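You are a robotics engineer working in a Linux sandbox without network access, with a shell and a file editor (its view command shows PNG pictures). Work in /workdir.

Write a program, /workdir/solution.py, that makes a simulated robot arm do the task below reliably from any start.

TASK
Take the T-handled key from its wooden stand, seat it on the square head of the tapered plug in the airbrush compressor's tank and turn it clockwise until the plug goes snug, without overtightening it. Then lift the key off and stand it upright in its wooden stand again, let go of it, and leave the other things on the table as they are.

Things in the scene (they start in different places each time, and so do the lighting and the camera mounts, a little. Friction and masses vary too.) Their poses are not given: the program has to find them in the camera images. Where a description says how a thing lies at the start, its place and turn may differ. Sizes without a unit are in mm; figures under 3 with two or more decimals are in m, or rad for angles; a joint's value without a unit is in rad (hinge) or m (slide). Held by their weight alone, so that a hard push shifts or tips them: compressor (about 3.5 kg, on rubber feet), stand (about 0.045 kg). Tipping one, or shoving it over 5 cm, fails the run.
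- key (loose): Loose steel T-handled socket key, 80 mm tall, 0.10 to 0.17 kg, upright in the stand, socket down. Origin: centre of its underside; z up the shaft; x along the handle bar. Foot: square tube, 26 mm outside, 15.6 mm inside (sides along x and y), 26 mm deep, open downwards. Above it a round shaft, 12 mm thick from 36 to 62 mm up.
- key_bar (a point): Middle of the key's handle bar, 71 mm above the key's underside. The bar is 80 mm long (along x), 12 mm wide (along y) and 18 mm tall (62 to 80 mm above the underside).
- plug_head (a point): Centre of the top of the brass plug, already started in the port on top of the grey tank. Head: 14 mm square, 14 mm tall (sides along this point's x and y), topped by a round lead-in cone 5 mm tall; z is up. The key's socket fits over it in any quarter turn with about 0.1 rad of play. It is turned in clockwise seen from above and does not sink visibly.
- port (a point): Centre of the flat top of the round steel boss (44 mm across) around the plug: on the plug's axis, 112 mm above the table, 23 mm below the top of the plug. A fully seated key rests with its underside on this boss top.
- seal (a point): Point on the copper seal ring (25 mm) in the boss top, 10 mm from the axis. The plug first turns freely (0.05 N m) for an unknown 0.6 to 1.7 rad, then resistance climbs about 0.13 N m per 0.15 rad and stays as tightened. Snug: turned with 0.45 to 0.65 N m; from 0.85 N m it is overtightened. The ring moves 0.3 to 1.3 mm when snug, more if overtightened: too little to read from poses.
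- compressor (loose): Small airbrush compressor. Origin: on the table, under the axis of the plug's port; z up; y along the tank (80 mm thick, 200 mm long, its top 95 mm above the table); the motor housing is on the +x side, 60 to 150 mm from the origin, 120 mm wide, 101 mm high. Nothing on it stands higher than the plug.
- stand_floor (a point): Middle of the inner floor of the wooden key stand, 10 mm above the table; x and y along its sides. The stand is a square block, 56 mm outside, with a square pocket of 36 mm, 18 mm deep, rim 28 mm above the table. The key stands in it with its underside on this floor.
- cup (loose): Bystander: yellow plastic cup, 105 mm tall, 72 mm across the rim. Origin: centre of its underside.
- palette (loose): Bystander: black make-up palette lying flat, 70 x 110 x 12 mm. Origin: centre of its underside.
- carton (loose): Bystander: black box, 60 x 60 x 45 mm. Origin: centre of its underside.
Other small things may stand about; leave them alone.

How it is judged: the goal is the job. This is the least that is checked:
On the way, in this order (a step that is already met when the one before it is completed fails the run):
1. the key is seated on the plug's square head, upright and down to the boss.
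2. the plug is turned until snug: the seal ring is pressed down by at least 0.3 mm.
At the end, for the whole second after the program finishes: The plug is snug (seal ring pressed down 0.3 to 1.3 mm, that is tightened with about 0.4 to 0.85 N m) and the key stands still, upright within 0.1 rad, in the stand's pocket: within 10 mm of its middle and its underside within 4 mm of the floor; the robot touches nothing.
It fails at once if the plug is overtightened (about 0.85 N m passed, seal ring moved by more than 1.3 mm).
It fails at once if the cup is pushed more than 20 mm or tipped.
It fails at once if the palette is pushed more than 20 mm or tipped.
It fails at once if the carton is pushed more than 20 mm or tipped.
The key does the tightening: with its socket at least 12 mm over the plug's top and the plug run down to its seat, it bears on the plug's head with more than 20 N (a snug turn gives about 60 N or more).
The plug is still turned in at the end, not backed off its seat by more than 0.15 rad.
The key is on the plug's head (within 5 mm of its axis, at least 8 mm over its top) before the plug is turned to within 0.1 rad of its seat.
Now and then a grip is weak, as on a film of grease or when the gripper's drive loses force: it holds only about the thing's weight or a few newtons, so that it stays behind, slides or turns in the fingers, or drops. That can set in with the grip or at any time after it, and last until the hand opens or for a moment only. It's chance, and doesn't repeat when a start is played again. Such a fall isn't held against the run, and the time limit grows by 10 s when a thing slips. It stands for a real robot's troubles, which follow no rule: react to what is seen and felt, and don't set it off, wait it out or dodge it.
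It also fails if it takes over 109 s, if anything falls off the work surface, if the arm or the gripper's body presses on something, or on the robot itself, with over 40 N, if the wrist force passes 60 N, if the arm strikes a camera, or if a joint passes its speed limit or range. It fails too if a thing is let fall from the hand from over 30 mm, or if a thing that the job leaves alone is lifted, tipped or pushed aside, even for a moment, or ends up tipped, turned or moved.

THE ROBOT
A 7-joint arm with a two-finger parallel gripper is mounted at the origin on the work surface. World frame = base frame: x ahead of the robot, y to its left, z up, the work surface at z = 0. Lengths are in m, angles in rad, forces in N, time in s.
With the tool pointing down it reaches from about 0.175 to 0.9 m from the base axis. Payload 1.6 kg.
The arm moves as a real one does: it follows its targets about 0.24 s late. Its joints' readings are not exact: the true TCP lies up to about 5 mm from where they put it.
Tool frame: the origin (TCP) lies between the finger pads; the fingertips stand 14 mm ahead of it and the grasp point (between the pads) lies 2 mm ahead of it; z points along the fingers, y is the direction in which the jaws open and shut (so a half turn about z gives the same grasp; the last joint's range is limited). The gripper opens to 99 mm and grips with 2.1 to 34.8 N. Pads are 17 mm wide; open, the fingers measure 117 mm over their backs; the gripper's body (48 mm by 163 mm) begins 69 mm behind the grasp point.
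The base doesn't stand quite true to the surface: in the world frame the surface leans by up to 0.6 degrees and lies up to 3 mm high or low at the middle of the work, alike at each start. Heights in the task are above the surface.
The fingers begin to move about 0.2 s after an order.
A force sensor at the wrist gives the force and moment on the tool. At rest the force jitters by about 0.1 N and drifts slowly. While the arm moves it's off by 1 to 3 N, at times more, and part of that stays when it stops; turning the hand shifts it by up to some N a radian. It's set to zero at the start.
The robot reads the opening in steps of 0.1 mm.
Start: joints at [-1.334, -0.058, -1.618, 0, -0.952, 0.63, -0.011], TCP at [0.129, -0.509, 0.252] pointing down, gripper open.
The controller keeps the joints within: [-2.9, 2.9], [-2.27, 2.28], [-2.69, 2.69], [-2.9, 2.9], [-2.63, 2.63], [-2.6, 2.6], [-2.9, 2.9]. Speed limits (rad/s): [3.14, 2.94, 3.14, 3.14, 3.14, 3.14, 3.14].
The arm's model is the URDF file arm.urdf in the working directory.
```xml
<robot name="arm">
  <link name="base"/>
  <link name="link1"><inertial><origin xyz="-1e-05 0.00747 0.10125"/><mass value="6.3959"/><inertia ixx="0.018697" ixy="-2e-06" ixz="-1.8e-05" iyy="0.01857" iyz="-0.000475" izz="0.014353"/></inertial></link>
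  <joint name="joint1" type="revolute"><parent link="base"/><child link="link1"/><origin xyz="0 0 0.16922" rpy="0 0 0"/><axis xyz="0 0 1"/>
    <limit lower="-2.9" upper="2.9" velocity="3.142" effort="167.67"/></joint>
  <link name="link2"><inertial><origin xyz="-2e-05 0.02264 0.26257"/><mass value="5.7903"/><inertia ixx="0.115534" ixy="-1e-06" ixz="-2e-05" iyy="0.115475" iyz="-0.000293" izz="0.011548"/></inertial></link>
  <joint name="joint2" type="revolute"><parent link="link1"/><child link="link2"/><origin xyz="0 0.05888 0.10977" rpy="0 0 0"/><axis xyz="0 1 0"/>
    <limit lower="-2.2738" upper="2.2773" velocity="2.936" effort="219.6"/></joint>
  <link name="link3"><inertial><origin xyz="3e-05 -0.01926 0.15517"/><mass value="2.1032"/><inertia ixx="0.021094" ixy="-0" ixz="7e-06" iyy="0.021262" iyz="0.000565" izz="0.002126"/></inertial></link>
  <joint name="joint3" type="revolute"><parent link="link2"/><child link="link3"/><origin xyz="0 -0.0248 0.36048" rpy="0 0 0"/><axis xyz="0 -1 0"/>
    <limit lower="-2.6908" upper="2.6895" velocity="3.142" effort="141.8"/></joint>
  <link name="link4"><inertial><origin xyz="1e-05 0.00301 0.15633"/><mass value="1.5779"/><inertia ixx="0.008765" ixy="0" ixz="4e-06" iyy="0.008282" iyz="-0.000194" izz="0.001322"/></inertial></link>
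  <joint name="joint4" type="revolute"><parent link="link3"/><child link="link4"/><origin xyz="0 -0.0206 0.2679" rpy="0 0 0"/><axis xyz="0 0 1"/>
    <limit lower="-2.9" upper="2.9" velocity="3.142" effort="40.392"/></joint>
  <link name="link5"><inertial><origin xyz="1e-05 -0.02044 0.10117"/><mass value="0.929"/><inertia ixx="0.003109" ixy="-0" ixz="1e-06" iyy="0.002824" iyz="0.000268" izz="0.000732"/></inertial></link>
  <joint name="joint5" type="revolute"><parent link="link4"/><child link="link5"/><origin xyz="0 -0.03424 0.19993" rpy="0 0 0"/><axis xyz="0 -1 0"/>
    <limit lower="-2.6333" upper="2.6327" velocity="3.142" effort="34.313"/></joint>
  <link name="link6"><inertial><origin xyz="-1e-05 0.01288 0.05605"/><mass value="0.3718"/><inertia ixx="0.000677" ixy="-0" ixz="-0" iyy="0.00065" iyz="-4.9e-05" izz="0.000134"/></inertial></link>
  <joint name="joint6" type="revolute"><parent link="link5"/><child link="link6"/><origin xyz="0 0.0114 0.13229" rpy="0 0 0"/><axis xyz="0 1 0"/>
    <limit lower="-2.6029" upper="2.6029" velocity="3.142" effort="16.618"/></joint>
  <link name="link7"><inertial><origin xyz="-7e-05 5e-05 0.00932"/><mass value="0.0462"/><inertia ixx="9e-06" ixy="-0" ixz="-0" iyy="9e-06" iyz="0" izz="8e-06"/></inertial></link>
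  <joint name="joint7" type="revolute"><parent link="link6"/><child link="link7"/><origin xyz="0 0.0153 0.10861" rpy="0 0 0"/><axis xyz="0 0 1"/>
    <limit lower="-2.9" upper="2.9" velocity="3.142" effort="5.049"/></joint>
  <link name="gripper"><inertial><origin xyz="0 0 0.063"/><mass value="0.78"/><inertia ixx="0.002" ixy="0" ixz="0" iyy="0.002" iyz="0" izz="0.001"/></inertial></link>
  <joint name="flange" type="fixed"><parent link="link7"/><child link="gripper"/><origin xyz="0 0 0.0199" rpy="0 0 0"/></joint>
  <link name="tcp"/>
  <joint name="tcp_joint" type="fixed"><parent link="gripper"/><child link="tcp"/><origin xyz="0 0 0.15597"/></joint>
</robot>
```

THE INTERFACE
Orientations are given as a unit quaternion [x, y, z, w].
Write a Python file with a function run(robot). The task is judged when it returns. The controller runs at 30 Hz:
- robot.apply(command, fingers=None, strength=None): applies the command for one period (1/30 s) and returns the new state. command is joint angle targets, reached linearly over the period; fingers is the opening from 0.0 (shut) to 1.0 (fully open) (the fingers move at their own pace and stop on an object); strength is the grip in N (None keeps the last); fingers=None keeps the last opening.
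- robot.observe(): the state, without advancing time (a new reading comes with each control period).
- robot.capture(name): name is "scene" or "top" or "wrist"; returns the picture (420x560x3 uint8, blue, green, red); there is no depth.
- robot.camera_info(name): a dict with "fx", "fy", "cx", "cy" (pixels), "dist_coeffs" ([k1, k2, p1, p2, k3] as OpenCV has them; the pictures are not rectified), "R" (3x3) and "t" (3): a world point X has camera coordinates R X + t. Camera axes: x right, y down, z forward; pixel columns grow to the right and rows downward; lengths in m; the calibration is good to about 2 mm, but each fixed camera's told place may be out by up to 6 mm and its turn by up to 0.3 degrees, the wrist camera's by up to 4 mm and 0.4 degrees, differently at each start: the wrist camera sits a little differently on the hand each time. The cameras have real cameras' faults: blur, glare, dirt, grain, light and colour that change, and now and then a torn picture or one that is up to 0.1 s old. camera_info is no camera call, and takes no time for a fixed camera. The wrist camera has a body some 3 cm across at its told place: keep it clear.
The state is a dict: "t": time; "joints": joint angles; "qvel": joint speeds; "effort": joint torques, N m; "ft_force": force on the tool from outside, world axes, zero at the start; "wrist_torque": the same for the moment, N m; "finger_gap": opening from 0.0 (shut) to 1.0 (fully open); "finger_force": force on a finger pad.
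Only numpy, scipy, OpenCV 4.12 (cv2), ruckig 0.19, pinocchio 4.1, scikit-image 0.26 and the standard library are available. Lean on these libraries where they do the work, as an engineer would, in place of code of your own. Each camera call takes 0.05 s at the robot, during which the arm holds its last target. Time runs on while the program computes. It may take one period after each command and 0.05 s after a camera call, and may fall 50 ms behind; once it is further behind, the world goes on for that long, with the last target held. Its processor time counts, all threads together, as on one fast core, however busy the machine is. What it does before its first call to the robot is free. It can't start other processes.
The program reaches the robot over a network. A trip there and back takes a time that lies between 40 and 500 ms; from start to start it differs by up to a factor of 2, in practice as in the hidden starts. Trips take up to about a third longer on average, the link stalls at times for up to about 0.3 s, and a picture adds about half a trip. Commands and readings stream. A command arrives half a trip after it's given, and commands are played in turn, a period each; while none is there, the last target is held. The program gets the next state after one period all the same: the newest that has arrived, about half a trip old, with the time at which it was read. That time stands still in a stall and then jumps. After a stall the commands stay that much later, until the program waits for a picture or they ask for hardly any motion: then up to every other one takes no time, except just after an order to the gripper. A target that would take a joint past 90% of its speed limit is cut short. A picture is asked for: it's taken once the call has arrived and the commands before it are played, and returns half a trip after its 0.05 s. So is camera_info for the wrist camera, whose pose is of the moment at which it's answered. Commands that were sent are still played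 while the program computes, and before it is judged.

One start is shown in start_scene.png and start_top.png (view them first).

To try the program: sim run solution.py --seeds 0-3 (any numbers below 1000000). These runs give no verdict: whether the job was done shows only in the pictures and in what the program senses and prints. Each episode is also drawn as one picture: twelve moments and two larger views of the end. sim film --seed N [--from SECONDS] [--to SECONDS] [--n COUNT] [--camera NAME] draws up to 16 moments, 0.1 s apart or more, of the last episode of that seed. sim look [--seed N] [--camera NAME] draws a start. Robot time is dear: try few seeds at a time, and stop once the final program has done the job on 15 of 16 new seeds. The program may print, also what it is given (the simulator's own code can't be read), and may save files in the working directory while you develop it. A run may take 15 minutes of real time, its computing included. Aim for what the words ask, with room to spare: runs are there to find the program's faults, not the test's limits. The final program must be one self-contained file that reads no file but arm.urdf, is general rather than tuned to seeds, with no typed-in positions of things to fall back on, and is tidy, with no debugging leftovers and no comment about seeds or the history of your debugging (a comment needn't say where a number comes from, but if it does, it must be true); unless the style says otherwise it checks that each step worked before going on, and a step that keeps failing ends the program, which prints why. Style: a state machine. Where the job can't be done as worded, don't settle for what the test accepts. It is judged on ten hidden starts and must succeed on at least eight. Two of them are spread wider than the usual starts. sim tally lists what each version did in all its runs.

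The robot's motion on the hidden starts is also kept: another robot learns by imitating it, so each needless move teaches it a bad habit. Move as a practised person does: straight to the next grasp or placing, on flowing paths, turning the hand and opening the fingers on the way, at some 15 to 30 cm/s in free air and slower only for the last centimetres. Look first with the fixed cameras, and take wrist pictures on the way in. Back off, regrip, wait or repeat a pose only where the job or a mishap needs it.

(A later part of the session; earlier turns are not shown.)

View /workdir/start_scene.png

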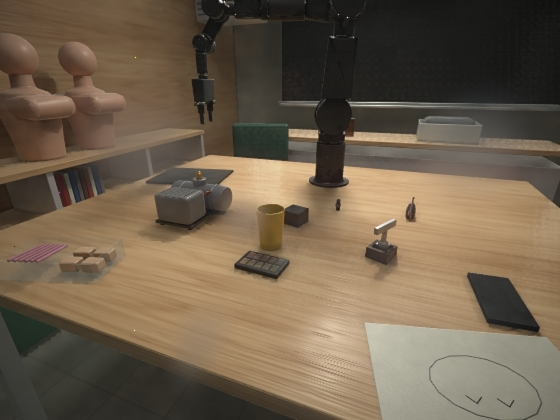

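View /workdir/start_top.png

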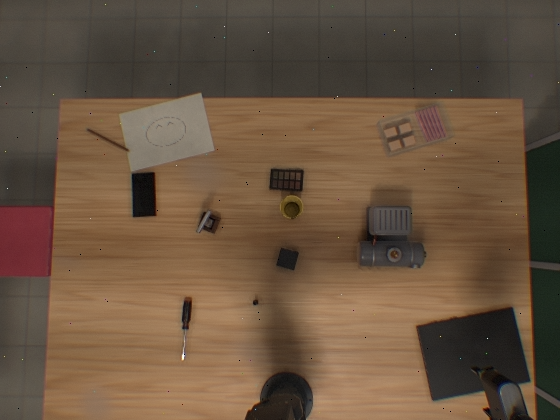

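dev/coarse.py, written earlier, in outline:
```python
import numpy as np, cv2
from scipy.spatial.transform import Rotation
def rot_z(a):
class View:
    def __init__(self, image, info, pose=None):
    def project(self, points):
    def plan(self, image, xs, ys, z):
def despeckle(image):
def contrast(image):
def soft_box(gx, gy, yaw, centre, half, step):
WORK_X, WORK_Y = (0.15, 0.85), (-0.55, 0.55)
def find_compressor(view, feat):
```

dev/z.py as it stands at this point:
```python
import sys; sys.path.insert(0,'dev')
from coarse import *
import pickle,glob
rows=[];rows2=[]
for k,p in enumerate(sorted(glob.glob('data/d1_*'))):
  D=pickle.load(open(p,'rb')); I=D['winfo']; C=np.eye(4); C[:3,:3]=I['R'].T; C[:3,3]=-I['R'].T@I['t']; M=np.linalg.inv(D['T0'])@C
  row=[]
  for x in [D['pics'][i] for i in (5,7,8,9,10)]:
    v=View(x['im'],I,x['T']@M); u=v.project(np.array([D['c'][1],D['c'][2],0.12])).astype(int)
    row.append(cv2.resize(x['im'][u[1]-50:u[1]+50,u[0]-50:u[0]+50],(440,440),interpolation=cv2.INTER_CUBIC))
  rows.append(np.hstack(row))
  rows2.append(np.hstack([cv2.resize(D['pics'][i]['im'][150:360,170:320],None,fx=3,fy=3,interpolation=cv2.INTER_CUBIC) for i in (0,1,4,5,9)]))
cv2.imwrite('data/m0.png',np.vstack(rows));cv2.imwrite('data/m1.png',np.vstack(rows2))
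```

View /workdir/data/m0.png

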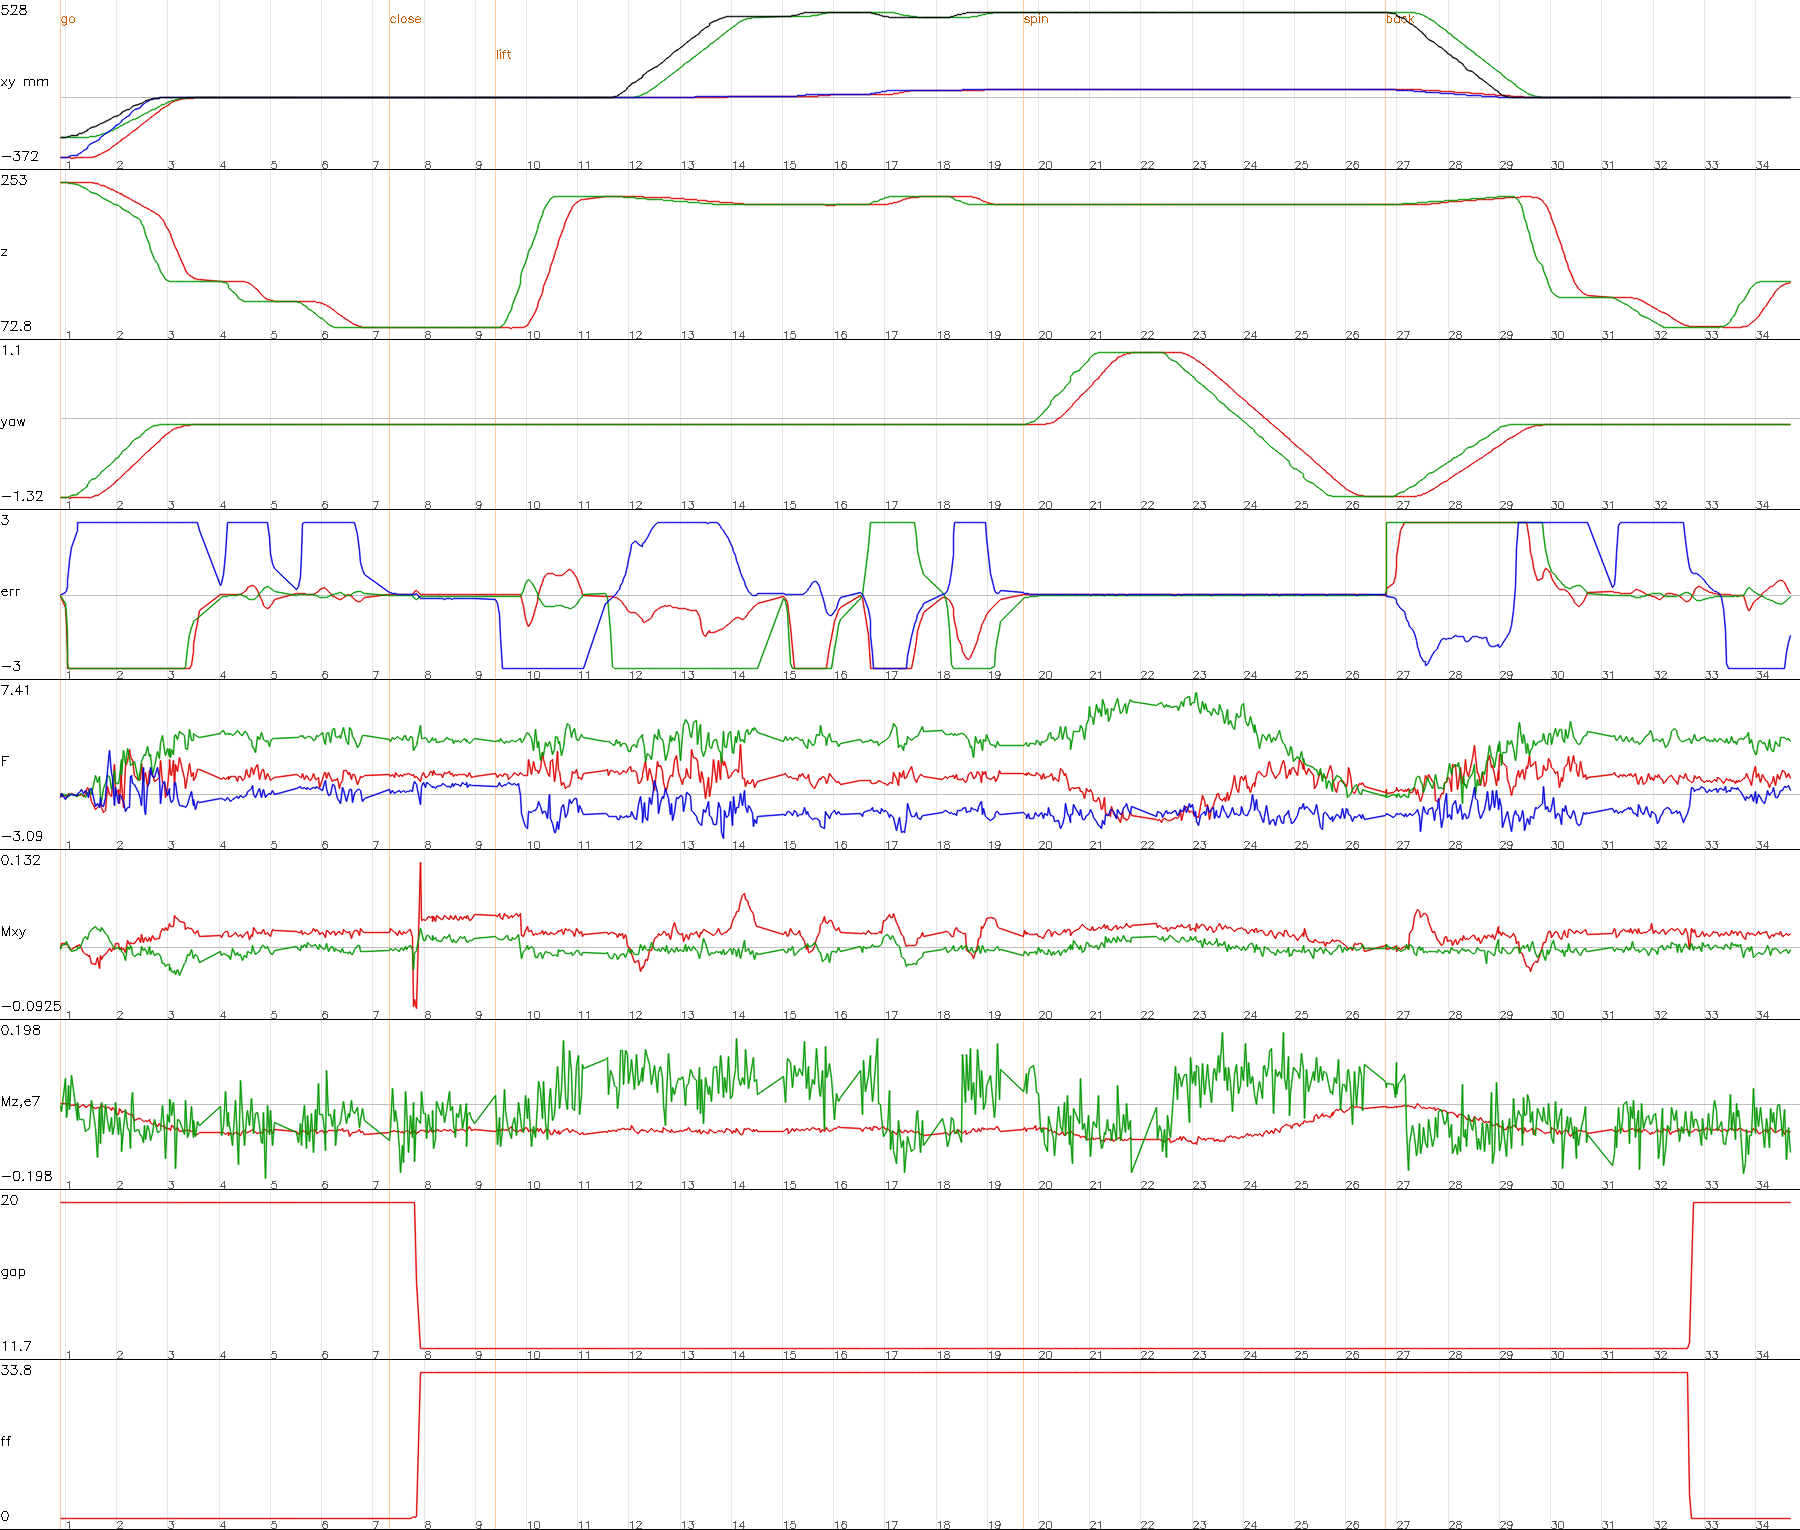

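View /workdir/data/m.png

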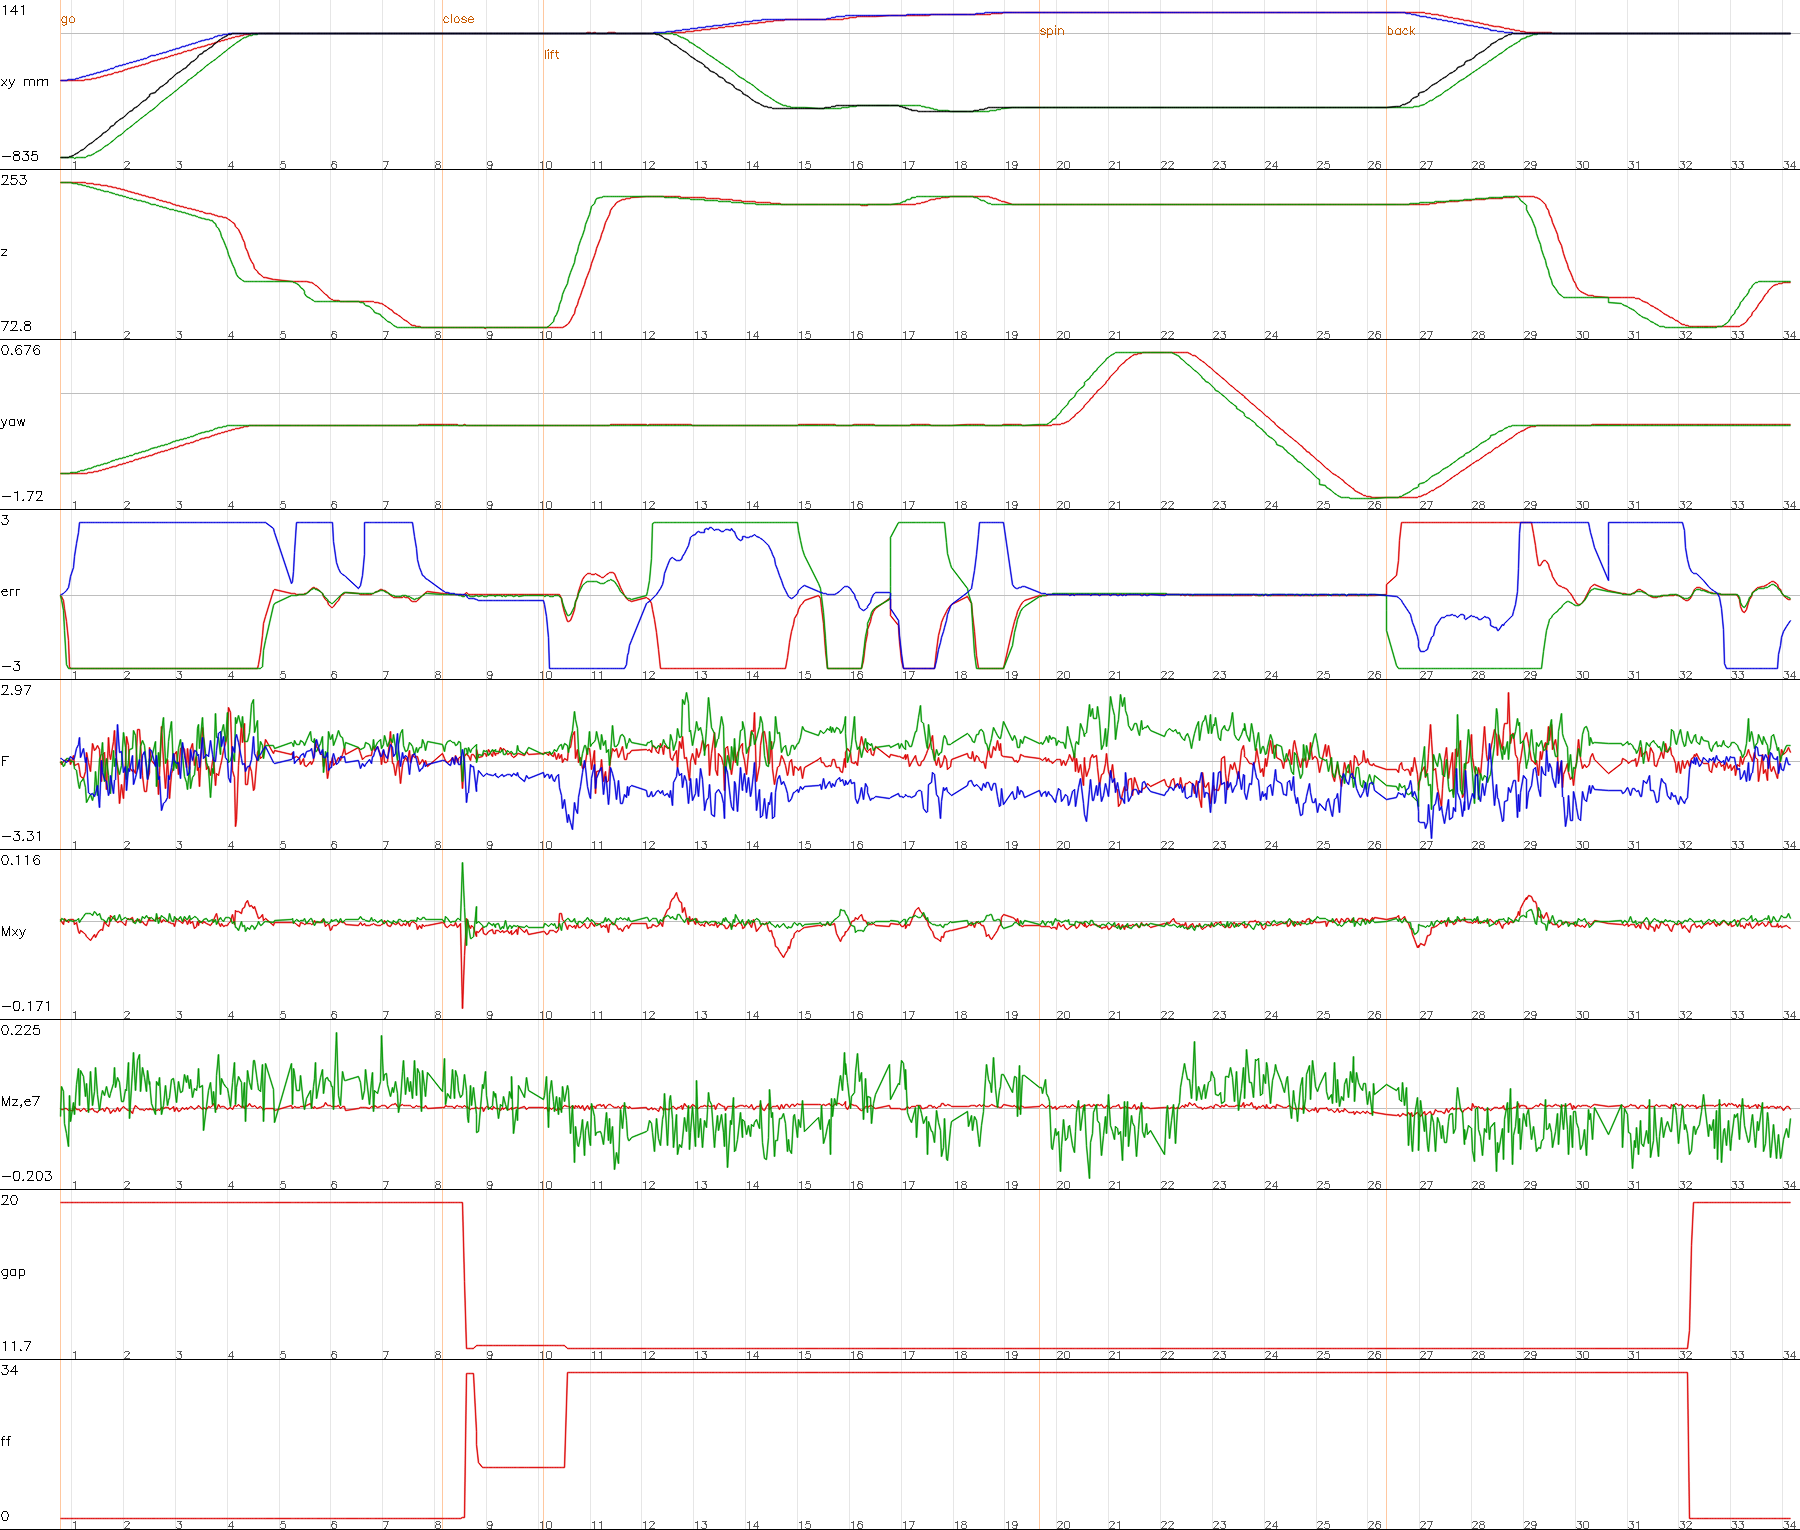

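```bash
cd /workdir; cat > dev/z.py <<'E'
import sys; sys.path.insert(0,'dev')
from coarse import *
import pickle,glob
rows=[]
for k,p in enumerate(sorted(glob.glob('data/d1_*'))):
  D=pickle.load(open(p,'rb')); I=D['winfo']; C=np.eye(4); C[:3,:3]=I['R'].T; C[:3,3]=-I['R'].T@I['t']; M=np.linalg.inv(D['T0'])@C
  x=D['pics'][0]; v=View(x['im'],I,M); g=x['gap']*0.099/2; print(g)
  S=7;x0,y0=70,260
  im=cv2.resize((255*(x['im'][y0:y0+80,x0:x0+260]/255.)**0.6).astype(np.uint8),None,fx=S,fy=S,interpolation=cv2.INTER_CUBIC)
  for s in (-1,1):
    for X in (-0.0085,0.0085):
      for Z in (0.014,0,-0.014):
        u=(v.project(np.array([X,s*g,Z]))-[x0,y0]+0.5)*S-0.5; cv2.circle(im,tuple(u.astype(int)),3,(0,255,0) if X<0 else (0,0,255),-1)
  rows.append(im)
cv2.imwrite('data/m0.png',np.vstack(rows))
E
python3 dev/z.py
```

View /workdir/data/m0.png

```text
0.022302966101694917
0.022302966101694917
0.022302966101694917
```

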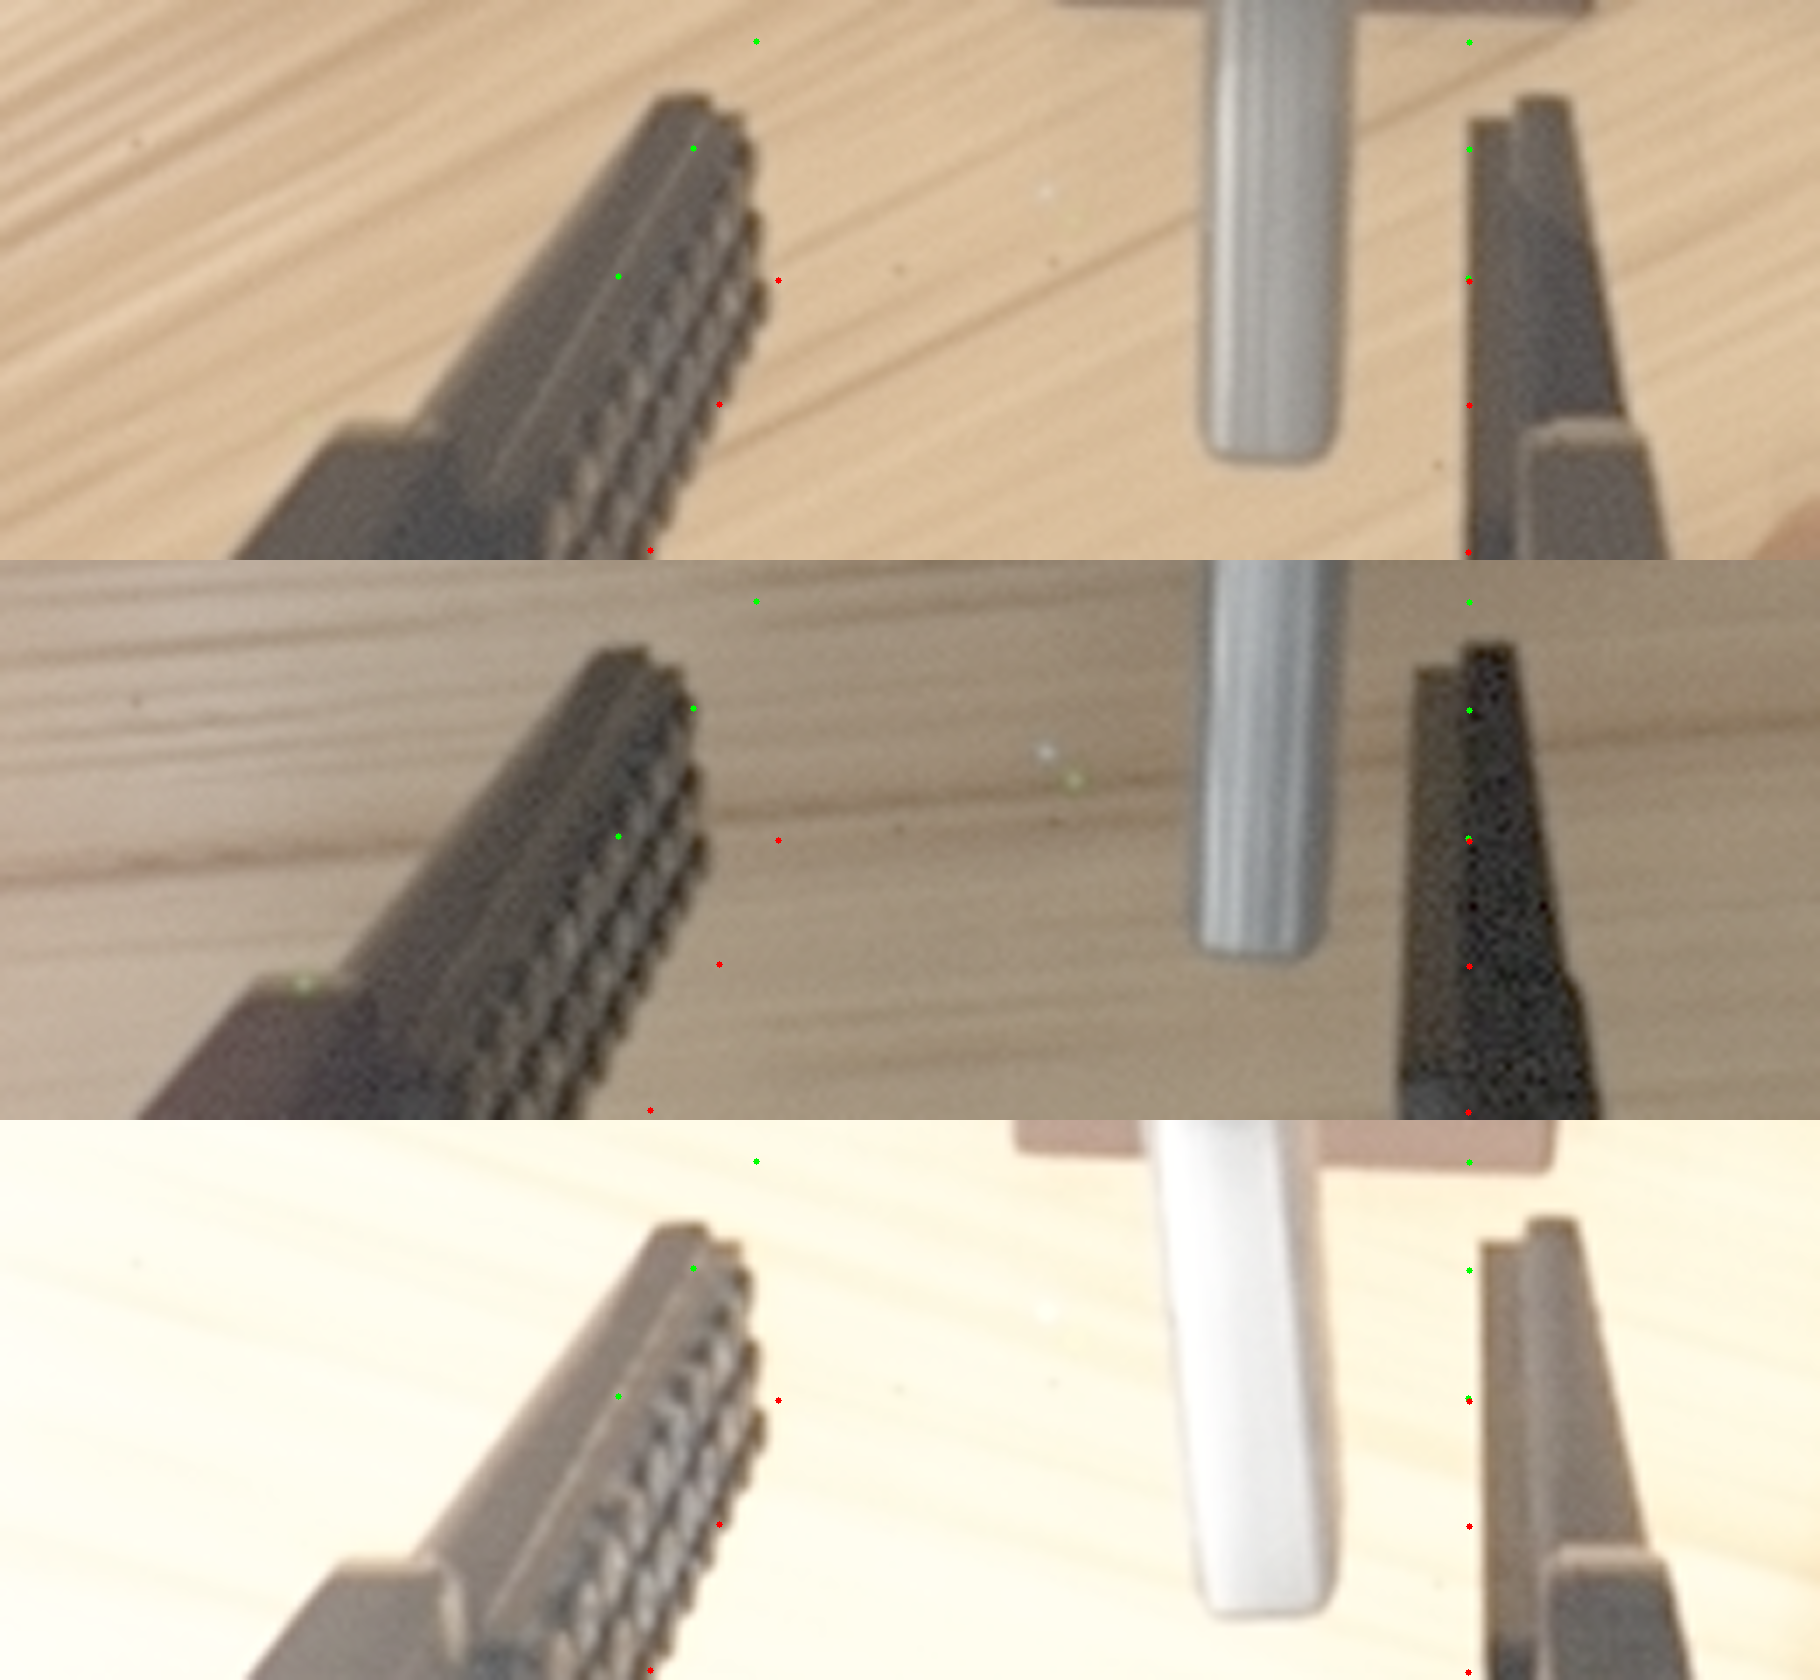

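```bash
cd /workdir; cat > dev/z.py <<'E'
import sys; sys.path.insert(0,'dev')
from coarse import *
import pickle,glob
P=pickle.load(open(sorted(glob.glob('data/probe*'))[1],'rb')); D=pickle.load(open('data/d1_504_521.pkl','rb'))
rows=[]
for im in (P['wrist'][0],D['pics'][0]['im']):
  S=5;x0,y0=0,260
  im=cv2.resize((255*(im[y0:y0+130,x0:x0+420]/255.)**0.8).astype(np.uint8),None,fx=S,fy=S,interpolation=cv2.INTER_CUBIC)
  rows.append(im)
cv2.imwrite('data/m0.png',np.vstack(rows))
E
python3 dev/z.py
```

View /workdir/data/m0.png

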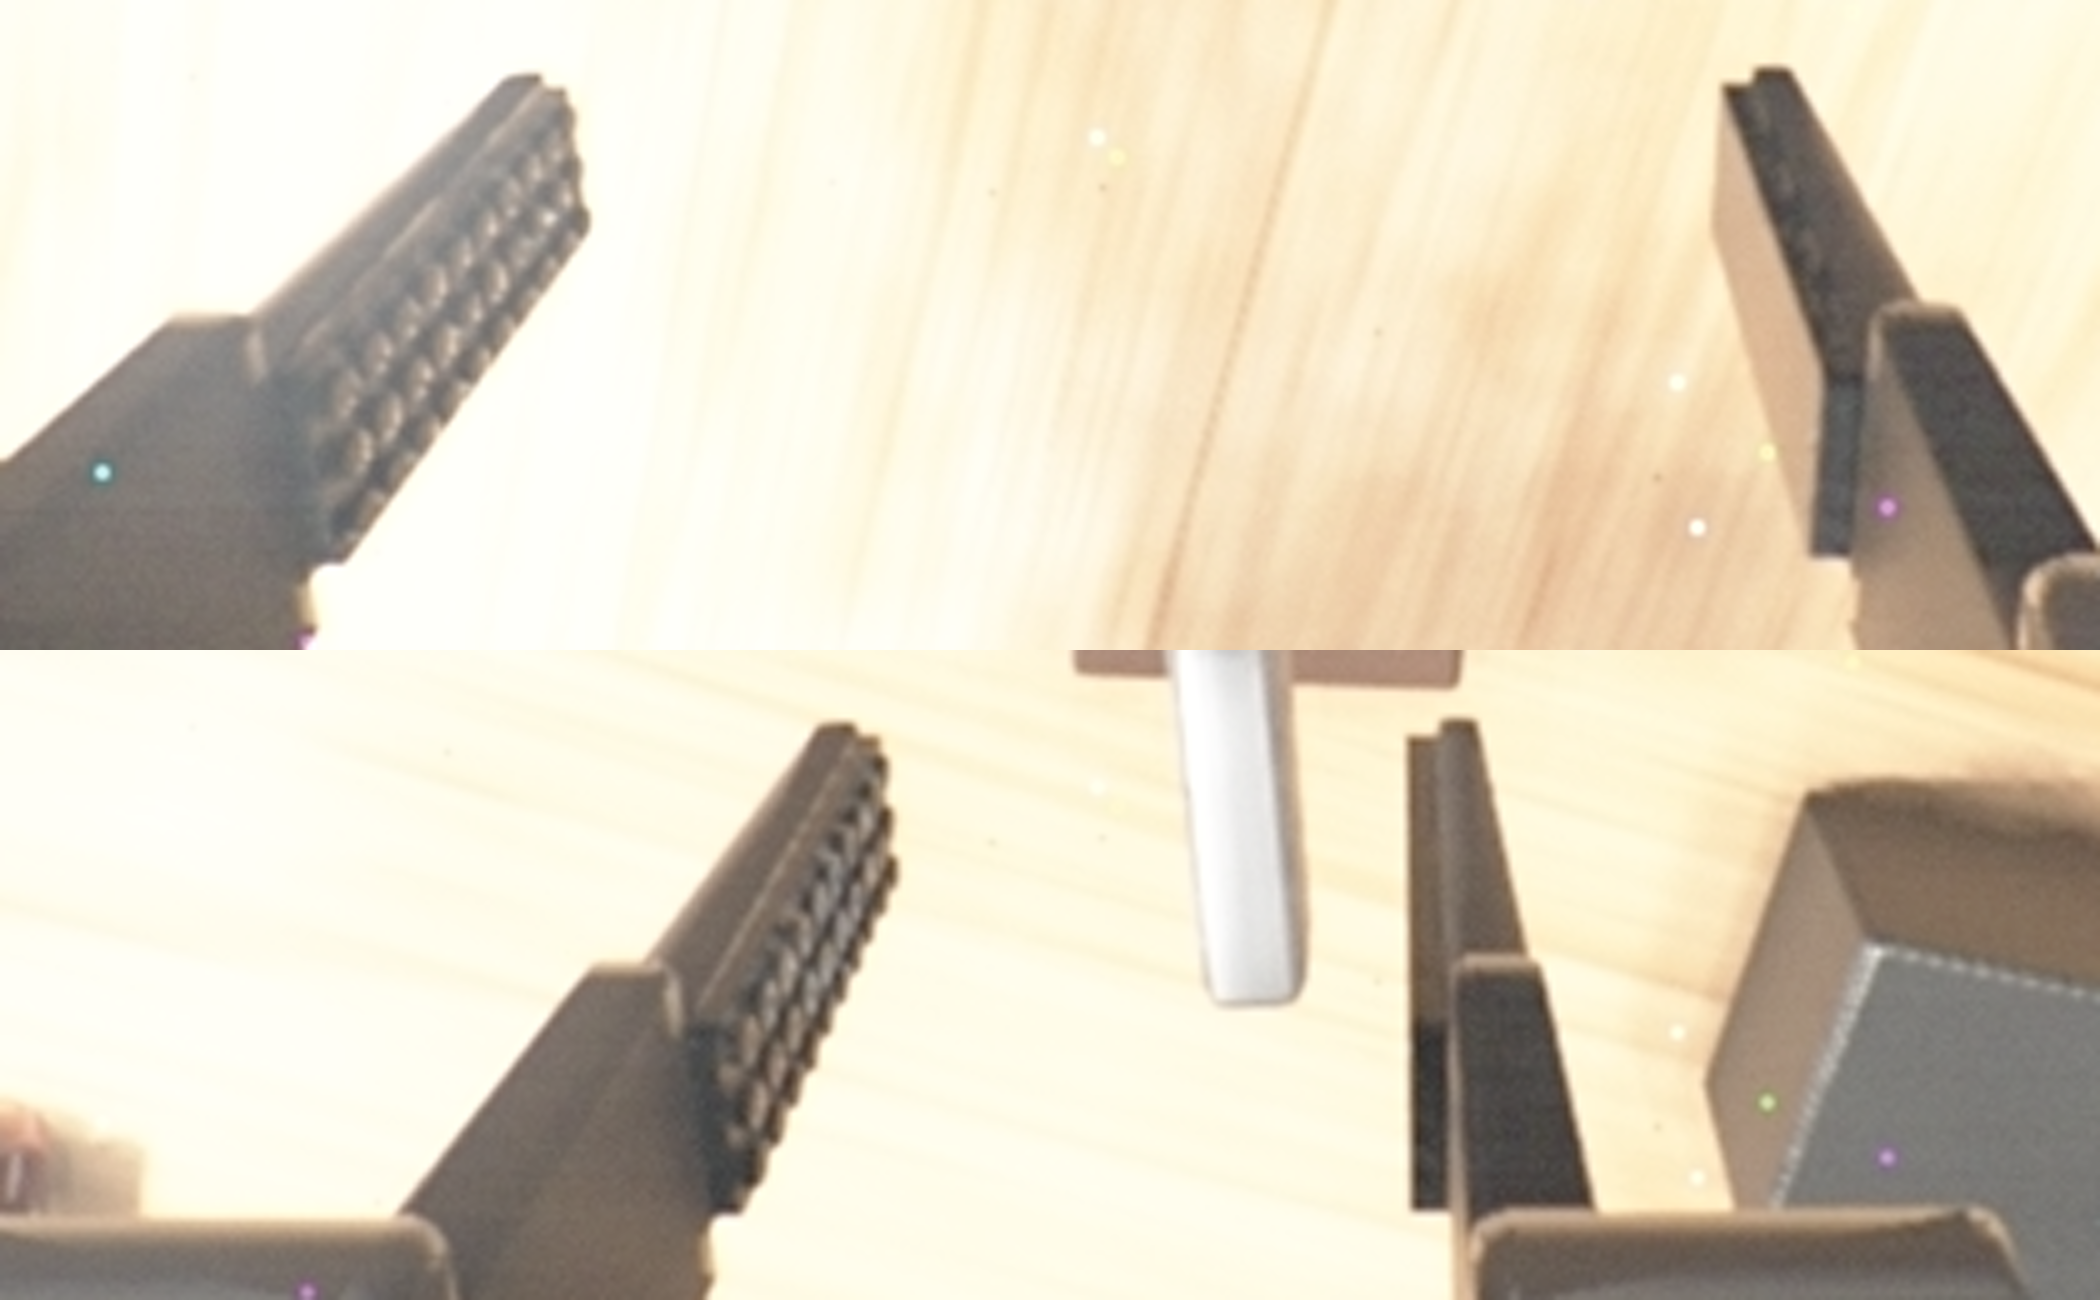

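```bash
cd /workdir; cat > dev/z.py <<'E'
import sys; sys.path.insert(0,'dev')
from coarse import *
import pickle,glob
from scipy.optimize import least_squares
np.set_printoptions(precision=2,suppress=True)
D=pickle.load(open('data/d1_504_521.pkl','rb')); I=D['winfo']; C=np.eye(4); C[:3,:3]=I['R'].T; C[:3,3]=-I['R'].T@I['t']; M=np.linalg.inv(D['T0'])@C
g={'1':0.04953,'2':0.0223}
O=dict(A=dict(R1=(1790,68),R2=(1475,70),L1=(505,77),L2=(820,75)),B=dict(R1=(1755,68),R2=(1442,70),L1=(540,75),L2=(855,73)),
C=dict(R1=(1722,87),R2=(1408,88)),D=dict(R1=(1712,228),L1=(592,228),L2=(898,228)),E=dict(R1=(1825,378),R2=(1412,375)),
F=dict(R1=(1812,557),R2=(1412,561),L1=(345,563),L2=(743,563)),G=dict(R1=(1955,305),R2=(1538,307),L1=(175,316),L2=(595,314)),
H=dict(R1=(1915,298),R2=(1527,303),L1=(250,314),L2=(645,311)),I=dict(R1=(2095,552),R2=(1592,558),L2=(400,562)))
def res(p):
    T=M.copy(); T[:3,3]+=p[:3]/1000; T[:3,:3]=T[:3,:3]@Rotation.from_rotvec(np.radians(p[3:6])).as_matrix(); v=View(None,I,T); X=dict(zip(O,p[6:].reshape(-1,3))); r=[p[:3]/2*0.3,p[3:6]/0.2*0.3]
    for k,o in O.items():
        for n,uv in o.items():
            s=-1 if n[0]=='R' else 1; x=X[k]/1000
            r.append(v.project(np.array([x[0],s*(g[n[1]]+x[1]),x[2]]))-((np.array(uv)+0.5)/5-0.5+[0,260]))
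    r.append([X['C'][0]+X['D'][0],X['E'][0]+X['F'][0],X['C'][2]-X['D'][2],X['E'][2]-X['F'][2]])
    return np.concatenate(r)
s=least_squares(res,np.zeros(6+27)); print(s.x[:6],np.std(s.fun)); print(dict(zip(O,s.x[6:].reshape(-1,3))))
E
python3 dev/z.py
```

```text
[-1.8   0.96  0.    0.08  0.28  0.35] 0.3107704930474421
{'A': array([-7.67,  6.22, 11.85]), 'B': array([-7.55,  3.32, 12.28]), 'C': array([-6.76,  0.32, 10.43]), 'D': array([ 6.79,  0.06, 10.37]), 'E': array([ -7.17,   0.23, -30.79]), 'F': array([  7.16,   0.29, -31.  ]), 'G': array([-11.86,   8.48, -30.03]), 'H': array([ -7.69,   8.18, -23.34]), 'I': array([-11.56,   9.76, -52.67])}
```

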